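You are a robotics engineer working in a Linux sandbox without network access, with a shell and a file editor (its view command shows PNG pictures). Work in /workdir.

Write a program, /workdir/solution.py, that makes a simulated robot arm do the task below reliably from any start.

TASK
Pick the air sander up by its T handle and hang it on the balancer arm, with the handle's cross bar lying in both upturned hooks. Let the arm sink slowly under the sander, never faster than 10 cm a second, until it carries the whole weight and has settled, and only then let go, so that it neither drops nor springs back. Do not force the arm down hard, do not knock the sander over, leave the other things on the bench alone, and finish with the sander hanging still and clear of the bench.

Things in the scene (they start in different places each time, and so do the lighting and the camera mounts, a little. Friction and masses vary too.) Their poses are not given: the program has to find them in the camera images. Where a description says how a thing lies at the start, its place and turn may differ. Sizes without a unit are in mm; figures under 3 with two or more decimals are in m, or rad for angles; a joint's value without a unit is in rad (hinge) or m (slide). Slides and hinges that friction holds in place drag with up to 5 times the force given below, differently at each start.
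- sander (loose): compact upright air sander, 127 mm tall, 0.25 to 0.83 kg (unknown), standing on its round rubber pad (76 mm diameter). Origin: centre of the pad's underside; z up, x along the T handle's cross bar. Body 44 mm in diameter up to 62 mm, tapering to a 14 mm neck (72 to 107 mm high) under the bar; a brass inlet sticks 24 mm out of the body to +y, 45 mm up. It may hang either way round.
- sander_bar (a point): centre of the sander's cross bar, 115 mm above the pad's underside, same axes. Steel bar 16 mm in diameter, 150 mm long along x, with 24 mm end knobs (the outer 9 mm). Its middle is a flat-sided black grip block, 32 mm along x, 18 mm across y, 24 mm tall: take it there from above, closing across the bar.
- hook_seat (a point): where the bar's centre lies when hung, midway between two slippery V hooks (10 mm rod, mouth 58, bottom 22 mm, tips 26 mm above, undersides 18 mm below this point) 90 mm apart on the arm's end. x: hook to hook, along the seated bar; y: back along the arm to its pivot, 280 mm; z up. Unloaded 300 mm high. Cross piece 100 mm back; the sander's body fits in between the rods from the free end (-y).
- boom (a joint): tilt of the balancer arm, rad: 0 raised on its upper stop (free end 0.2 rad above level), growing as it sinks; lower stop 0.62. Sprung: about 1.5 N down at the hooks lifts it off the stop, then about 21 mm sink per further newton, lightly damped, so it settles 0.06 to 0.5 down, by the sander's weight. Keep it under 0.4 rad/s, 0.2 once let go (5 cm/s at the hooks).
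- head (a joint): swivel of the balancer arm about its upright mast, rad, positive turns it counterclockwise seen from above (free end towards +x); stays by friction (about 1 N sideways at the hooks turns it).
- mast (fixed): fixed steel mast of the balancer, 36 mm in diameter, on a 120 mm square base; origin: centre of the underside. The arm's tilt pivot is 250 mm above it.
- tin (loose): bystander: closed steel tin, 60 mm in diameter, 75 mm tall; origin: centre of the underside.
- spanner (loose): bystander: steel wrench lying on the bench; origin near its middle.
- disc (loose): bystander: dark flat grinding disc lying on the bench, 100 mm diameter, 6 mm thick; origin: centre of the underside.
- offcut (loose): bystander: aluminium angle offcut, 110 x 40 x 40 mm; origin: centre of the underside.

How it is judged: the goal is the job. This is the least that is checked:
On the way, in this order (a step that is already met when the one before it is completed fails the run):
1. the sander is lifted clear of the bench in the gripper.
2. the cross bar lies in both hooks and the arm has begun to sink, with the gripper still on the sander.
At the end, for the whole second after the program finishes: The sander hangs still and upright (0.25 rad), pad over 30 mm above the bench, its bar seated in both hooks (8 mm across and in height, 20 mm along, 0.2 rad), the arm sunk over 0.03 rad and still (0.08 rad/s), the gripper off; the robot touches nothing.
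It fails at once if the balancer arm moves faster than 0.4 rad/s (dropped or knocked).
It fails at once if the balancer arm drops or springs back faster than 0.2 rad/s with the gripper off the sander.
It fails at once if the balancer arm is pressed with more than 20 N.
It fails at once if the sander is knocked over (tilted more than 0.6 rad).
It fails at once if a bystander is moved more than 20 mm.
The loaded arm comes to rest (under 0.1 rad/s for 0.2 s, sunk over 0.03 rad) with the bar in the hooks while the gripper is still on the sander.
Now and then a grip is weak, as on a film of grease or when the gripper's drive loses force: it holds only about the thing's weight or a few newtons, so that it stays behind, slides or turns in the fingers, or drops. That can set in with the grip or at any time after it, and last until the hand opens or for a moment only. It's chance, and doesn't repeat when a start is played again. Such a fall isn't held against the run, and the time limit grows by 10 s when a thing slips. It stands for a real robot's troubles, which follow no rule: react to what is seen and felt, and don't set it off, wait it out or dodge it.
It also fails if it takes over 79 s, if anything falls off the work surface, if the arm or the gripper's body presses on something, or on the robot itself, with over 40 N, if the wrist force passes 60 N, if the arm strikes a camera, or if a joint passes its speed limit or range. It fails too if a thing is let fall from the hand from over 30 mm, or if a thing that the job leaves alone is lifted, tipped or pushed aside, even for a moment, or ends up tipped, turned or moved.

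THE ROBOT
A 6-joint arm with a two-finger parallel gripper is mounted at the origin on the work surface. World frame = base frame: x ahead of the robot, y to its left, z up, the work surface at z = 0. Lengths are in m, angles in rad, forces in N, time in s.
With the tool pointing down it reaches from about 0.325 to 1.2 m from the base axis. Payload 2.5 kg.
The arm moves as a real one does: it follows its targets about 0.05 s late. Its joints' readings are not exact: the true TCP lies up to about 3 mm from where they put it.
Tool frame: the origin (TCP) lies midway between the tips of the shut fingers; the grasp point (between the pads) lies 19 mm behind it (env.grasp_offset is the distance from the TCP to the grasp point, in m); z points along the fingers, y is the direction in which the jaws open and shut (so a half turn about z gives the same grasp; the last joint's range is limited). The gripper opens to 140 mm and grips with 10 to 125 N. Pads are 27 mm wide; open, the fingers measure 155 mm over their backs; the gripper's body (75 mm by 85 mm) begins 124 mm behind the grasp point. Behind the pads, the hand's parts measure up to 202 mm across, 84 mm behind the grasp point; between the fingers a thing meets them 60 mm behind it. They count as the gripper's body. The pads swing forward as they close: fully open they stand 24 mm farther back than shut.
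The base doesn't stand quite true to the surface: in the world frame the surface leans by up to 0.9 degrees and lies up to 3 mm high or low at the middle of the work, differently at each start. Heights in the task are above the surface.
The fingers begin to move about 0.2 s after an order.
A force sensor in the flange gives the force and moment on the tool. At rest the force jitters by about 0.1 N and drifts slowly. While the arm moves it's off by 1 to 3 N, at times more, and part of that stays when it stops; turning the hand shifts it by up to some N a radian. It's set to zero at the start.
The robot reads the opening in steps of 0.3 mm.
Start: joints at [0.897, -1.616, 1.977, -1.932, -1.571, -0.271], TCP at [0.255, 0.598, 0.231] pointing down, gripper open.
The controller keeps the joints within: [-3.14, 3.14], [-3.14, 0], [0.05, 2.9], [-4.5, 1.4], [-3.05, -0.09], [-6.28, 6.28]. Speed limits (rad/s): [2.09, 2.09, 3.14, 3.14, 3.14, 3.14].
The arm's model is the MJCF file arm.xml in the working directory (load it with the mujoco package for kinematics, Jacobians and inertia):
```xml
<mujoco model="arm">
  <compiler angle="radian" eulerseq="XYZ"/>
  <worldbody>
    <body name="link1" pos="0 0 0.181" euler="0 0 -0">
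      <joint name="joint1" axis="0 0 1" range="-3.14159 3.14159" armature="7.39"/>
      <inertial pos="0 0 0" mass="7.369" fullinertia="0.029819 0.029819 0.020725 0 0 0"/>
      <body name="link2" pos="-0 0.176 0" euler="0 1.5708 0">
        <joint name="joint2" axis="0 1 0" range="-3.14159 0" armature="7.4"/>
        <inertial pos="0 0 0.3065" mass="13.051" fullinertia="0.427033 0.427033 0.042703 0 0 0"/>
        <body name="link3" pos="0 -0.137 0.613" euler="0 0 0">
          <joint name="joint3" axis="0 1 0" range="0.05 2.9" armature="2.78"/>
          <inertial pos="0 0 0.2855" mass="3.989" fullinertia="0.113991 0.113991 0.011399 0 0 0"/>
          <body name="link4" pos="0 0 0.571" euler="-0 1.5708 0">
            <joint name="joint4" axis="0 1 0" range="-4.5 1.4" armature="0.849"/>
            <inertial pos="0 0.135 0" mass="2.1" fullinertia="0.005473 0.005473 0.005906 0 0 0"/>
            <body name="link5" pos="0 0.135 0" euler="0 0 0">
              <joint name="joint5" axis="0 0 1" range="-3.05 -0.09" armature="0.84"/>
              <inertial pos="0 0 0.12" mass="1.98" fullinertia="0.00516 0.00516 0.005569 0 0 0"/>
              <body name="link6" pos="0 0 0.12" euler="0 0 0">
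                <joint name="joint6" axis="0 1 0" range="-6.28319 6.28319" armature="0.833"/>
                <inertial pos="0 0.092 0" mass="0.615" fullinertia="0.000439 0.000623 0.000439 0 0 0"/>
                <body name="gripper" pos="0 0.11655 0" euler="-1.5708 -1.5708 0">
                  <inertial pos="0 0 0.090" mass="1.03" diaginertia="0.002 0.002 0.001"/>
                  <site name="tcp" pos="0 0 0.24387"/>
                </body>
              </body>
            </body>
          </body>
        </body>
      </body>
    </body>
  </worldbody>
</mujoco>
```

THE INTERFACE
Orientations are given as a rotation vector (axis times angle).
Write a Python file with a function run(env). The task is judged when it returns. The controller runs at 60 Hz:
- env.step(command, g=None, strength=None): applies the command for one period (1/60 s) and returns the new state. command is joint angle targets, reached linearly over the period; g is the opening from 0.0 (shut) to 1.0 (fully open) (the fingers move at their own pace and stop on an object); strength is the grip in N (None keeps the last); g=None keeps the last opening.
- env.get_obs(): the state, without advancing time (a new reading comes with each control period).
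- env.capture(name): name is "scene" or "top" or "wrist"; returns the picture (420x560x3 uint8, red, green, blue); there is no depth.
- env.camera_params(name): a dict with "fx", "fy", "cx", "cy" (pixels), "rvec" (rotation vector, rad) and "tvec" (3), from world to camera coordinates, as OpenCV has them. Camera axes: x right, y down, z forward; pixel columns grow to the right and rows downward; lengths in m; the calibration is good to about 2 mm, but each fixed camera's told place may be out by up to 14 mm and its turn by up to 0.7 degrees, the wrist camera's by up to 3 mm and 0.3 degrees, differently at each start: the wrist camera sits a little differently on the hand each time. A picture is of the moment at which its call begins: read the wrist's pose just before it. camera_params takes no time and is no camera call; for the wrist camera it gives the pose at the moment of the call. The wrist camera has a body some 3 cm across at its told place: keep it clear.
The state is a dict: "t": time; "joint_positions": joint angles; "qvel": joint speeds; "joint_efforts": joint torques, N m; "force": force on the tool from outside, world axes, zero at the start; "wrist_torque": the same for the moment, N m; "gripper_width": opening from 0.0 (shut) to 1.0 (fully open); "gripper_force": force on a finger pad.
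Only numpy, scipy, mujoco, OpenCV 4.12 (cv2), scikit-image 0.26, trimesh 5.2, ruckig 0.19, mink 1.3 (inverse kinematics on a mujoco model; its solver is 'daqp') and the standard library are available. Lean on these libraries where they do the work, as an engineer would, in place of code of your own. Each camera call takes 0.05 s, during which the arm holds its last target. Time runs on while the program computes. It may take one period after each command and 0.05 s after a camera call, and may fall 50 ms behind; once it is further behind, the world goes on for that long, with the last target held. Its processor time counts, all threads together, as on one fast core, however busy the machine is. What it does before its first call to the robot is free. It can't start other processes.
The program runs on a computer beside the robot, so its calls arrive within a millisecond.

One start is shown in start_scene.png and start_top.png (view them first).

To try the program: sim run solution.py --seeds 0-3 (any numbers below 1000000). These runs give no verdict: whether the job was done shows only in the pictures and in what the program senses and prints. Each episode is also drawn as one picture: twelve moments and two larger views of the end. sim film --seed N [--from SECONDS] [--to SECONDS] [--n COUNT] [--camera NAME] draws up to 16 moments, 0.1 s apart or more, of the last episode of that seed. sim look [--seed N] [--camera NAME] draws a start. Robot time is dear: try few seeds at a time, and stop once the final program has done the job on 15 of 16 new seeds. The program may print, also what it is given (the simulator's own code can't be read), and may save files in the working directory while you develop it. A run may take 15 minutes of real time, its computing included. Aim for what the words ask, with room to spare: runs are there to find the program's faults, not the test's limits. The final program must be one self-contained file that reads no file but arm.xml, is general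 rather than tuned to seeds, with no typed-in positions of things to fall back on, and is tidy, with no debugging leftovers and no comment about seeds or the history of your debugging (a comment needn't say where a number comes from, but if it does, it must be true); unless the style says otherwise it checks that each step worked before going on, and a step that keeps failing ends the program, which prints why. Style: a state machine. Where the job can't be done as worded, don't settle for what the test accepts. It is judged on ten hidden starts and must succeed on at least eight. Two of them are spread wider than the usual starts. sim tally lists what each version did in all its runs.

View /workdir/start_scene.png

View /workdir/start_top.png

```bash
cd /workdir; ls -la; sim --help; nproc; python -V
```

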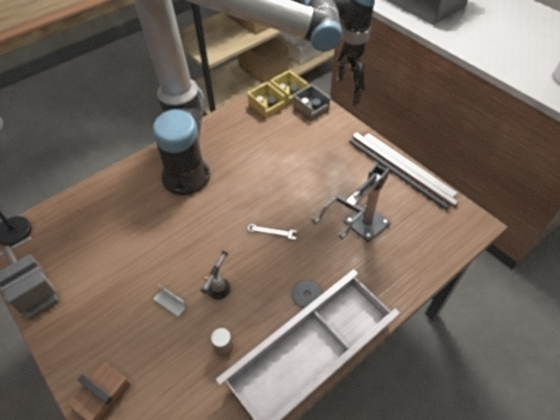

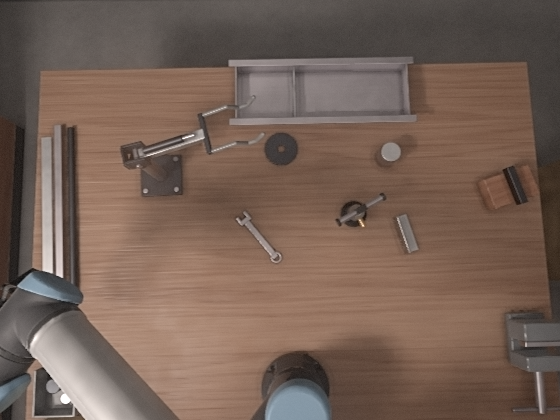

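```text
total 608
drwxr-xr-x  3 agent agent   4096 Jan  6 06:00 .
drwxr-xr-x 23 root  root    4096 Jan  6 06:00 ..
-rw-r--r--  1 agent agent   1916 Jan  1  1970 arm.xml
drwxr-xr-x  2 agent agent   4096 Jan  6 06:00 pics
-rw-r--r--  1 agent agent 314002 Jan  1  1970 start_scene.png
-rw-r--r--  1 agent agent 289499 Jan  1  1970 start_top.png
usage: sim [-h] {run,look,film,tally} ...

positional arguments:
  {run,look,film,tally}

options:
  -h, --help            show this help message and exit
4
Python 3.13.15
```

```bash
cd /workdir; for c in run look film tally; do sim $c --help; done; ls pics; for s in 0 1 2 3 4 5; do sim look --seed $s --camera top; done; ls pics
```

```text
usage: sim run [-h] [--seeds SEEDS] [--film] program

positional arguments:
  program

options:
  -h, --help     show this help message and exit
  --seeds SEEDS
  --film
usage: sim look [-h] [--seed SEED] [--camera CAMERA]

options:
  -h, --help       show this help message and exit
  --seed SEED
  --camera CAMERA
usage: sim film [-h] [--seed SEED] [--from START] [--to STOP] [--n N]
                [--camera CAMERA]

options:
  -h, --help       show this help message and exit
  --seed SEED
  --from START
  --to STOP
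  --n N
  --camera CAMERA
usage: sim tally [-h] [program]

positional arguments:
  program

options:
  -h, --help  show this help message and exit
picture: /workdir/pics/look_1.png
picture: /workdir/pics/look_2.png
picture: /workdir/pics/look_3.png
picture: /workdir/pics/look_4.png
picture: /workdir/pics/look_5.png
picture: /workdir/pics/look_6.png
look_1.png
look_2.png
look_3.png
look_4.png
look_5.png
look_6.png
```

```bash
cd /workdir; for s in 6 7 8 9 10 11; do sim look --seed $s --camera top; done; python -c "
import cv2,numpy as np
ims=[cv2.imread(f'pics/look_{i}.png') for i in range(1,13)]
print(ims[0].shape)
cv2.imwrite('m.png',np.vstack([np.hstack(ims[i:i+3]) for i in range(0,12,3)]))"
```

View /workdir/m.png

```text
picture: /workdir/pics/look_7.png
picture: /workdir/pics/look_8.png
picture: /workdir/pics/look_9.png
picture: /workdir/pics/look_10.png
picture: /workdir/pics/look_11.png
picture: /workdir/pics/look_12.png
(420, 560, 3)
```

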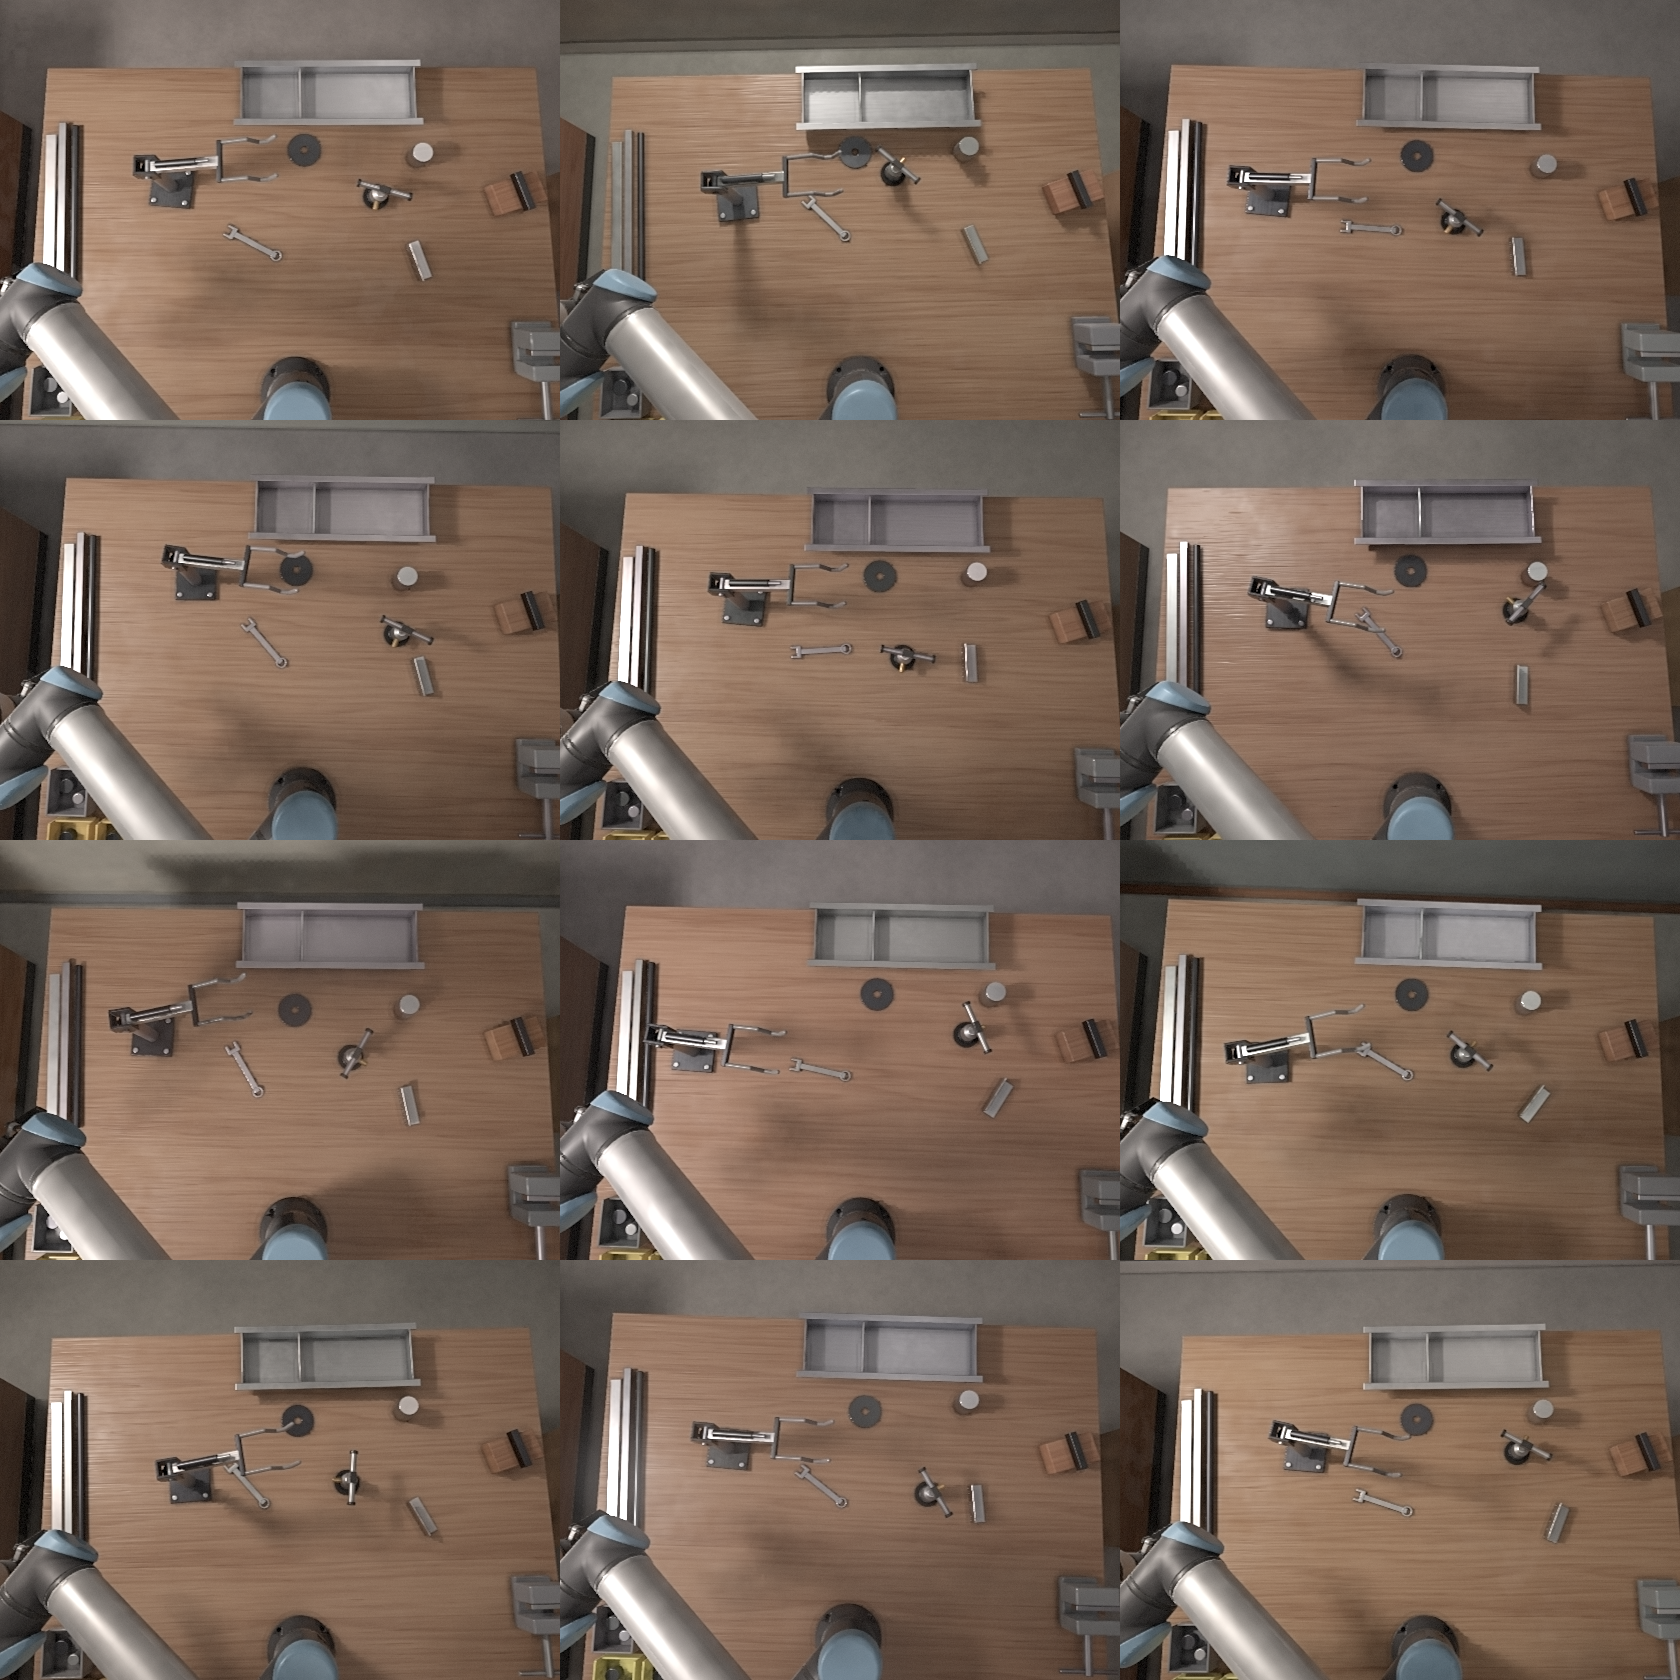

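```bash
cd /workdir; mkdir -p d; cat > p0.py <<'E'
import numpy as np, cv2, mujoco, pickle
from scipy.spatial.transform import Rotation as Ro
def run(env):
    np.set_printoptions(precision=4,suppress=True)
    m=mujoco.MjModel.from_xml_path('arm.xml'); d=mujoco.MjData(m)
    o=env.get_obs(); print(o, env.grasp_offset)
    d.qpos[:]=o['joint_positions']; mujoco.mj_forward(m,d)
    p=d.site_xpos[0]; R=d.site_xmat[0].reshape(3,3); print(p,R)
    out={}
    for n in ['scene','top','wrist']:
        c=env.camera_params(n); im=env.capture(n); out[n]=(c,im)
        Rc=Ro.from_rotvec(c['rvec']).as_matrix(); pc=-Rc.T@c['tvec']
        print(n,c,pc,Rc.T)
        cv2.imwrite(f'd/{n}.png',im[...,::-1])
    print(R.T@(pc-p), R.T@Rc.T)
    pickle.dump(out,open('d/p0.pkl','wb'))
E
sim run p0.py --seeds 0; python -c "
import cv2,numpy as np
cv2.imwrite('m.png',np.vstack([cv2.resize(cv2.imread(f'd/{n}.png'),None,fx=2,fy=2,interpolation=cv2.INTER_CUBIC) for n in ['scene','wrist']]))"
```

View /workdir/m.png

```text
seed 0: ran (1.45 s)
  peaks (forces smoothed over 0.04 s; joint_speed as a share of its limit): {'wrist_N': 0.02, 'joint_speed': 0.0}
  printed:
    {'t': 0.0, 'joint_positions': array([ 0.897 , -1.6163,  1.9774, -1.9319, -1.5708, -0.2711]), 'qvel': array([ 0.0009, -0.0004, -0.0016, -0.0005, -0.0015,  0.0001]), 'joint_efforts': array([  0.0055, -40.7185, -44.5548,  -4.2749,  -0.0205,   0.0106]), 'force': array([0., 0., 0.]), 'wrist_torque': array([-0.0001, -0.001 ,  0.0006]), 'gripper_force': 0.0, 'gripper_width': 0.9989642857142856} 0.0188
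    [0.2548 0.598  0.2312] [[ 0.392  0.92  -0.   ]
     [ 0.92  -0.392 -0.   ]
     [-0.    -0.    -1.   ]]
    scene {'fx': 463.5856603641351, 'fy': 463.5856603641351, 'cx': 278.66301512917937, 'cy': 214.94475209396393, 'rvec': array([ 2.2811,  1.1123, -0.3562]), 'tvec': array([-0.3459, -0.1572,  1.8464])} [ 1.1716 -0.4999  1.3896] [[ 0.6184  0.6337 -0.4647]
     [ 0.7858 -0.491   0.3761]
     [ 0.0101 -0.5978 -0.8016]]
    top {'fx': 453.16537649756236, 'fy': 453.16537649756236, 'cx': 278.99150929536506, 'cy': 206.3529620141217, 'rvec': array([ 2.1314, -2.1604,  0.1439]), 'tvec': array([0.0493, 0.5203, 1.26  ])} [0.34   0.0356 1.3206] [[-0.013  -0.9901  0.1396]
     [-0.9999  0.0139  0.0052]
     [-0.0071 -0.1395 -0.9902]]
    wrist {'fx': 381.44531444694553, 'fy': 381.44531444694553, 'cx': 280.3458763018138, 'cy': 209.34603095530082, 'rvec': array([-2.8629,  0.5859,  0.0669]), 'tvec': array([0.0185, 0.6036, 0.6042])} [0.2672 0.6715 0.4555] [[ 0.9196 -0.383  -0.0878]
     [-0.3929 -0.8968 -0.2034]
     [-0.0008  0.2215 -0.9752]]
    [ 0.0725 -0.0174 -0.2243] [[-0.001  -0.9752 -0.2215]
     [ 1.     -0.0008 -0.0011]
     [ 0.0008 -0.2215  0.9752]]
1 run
```

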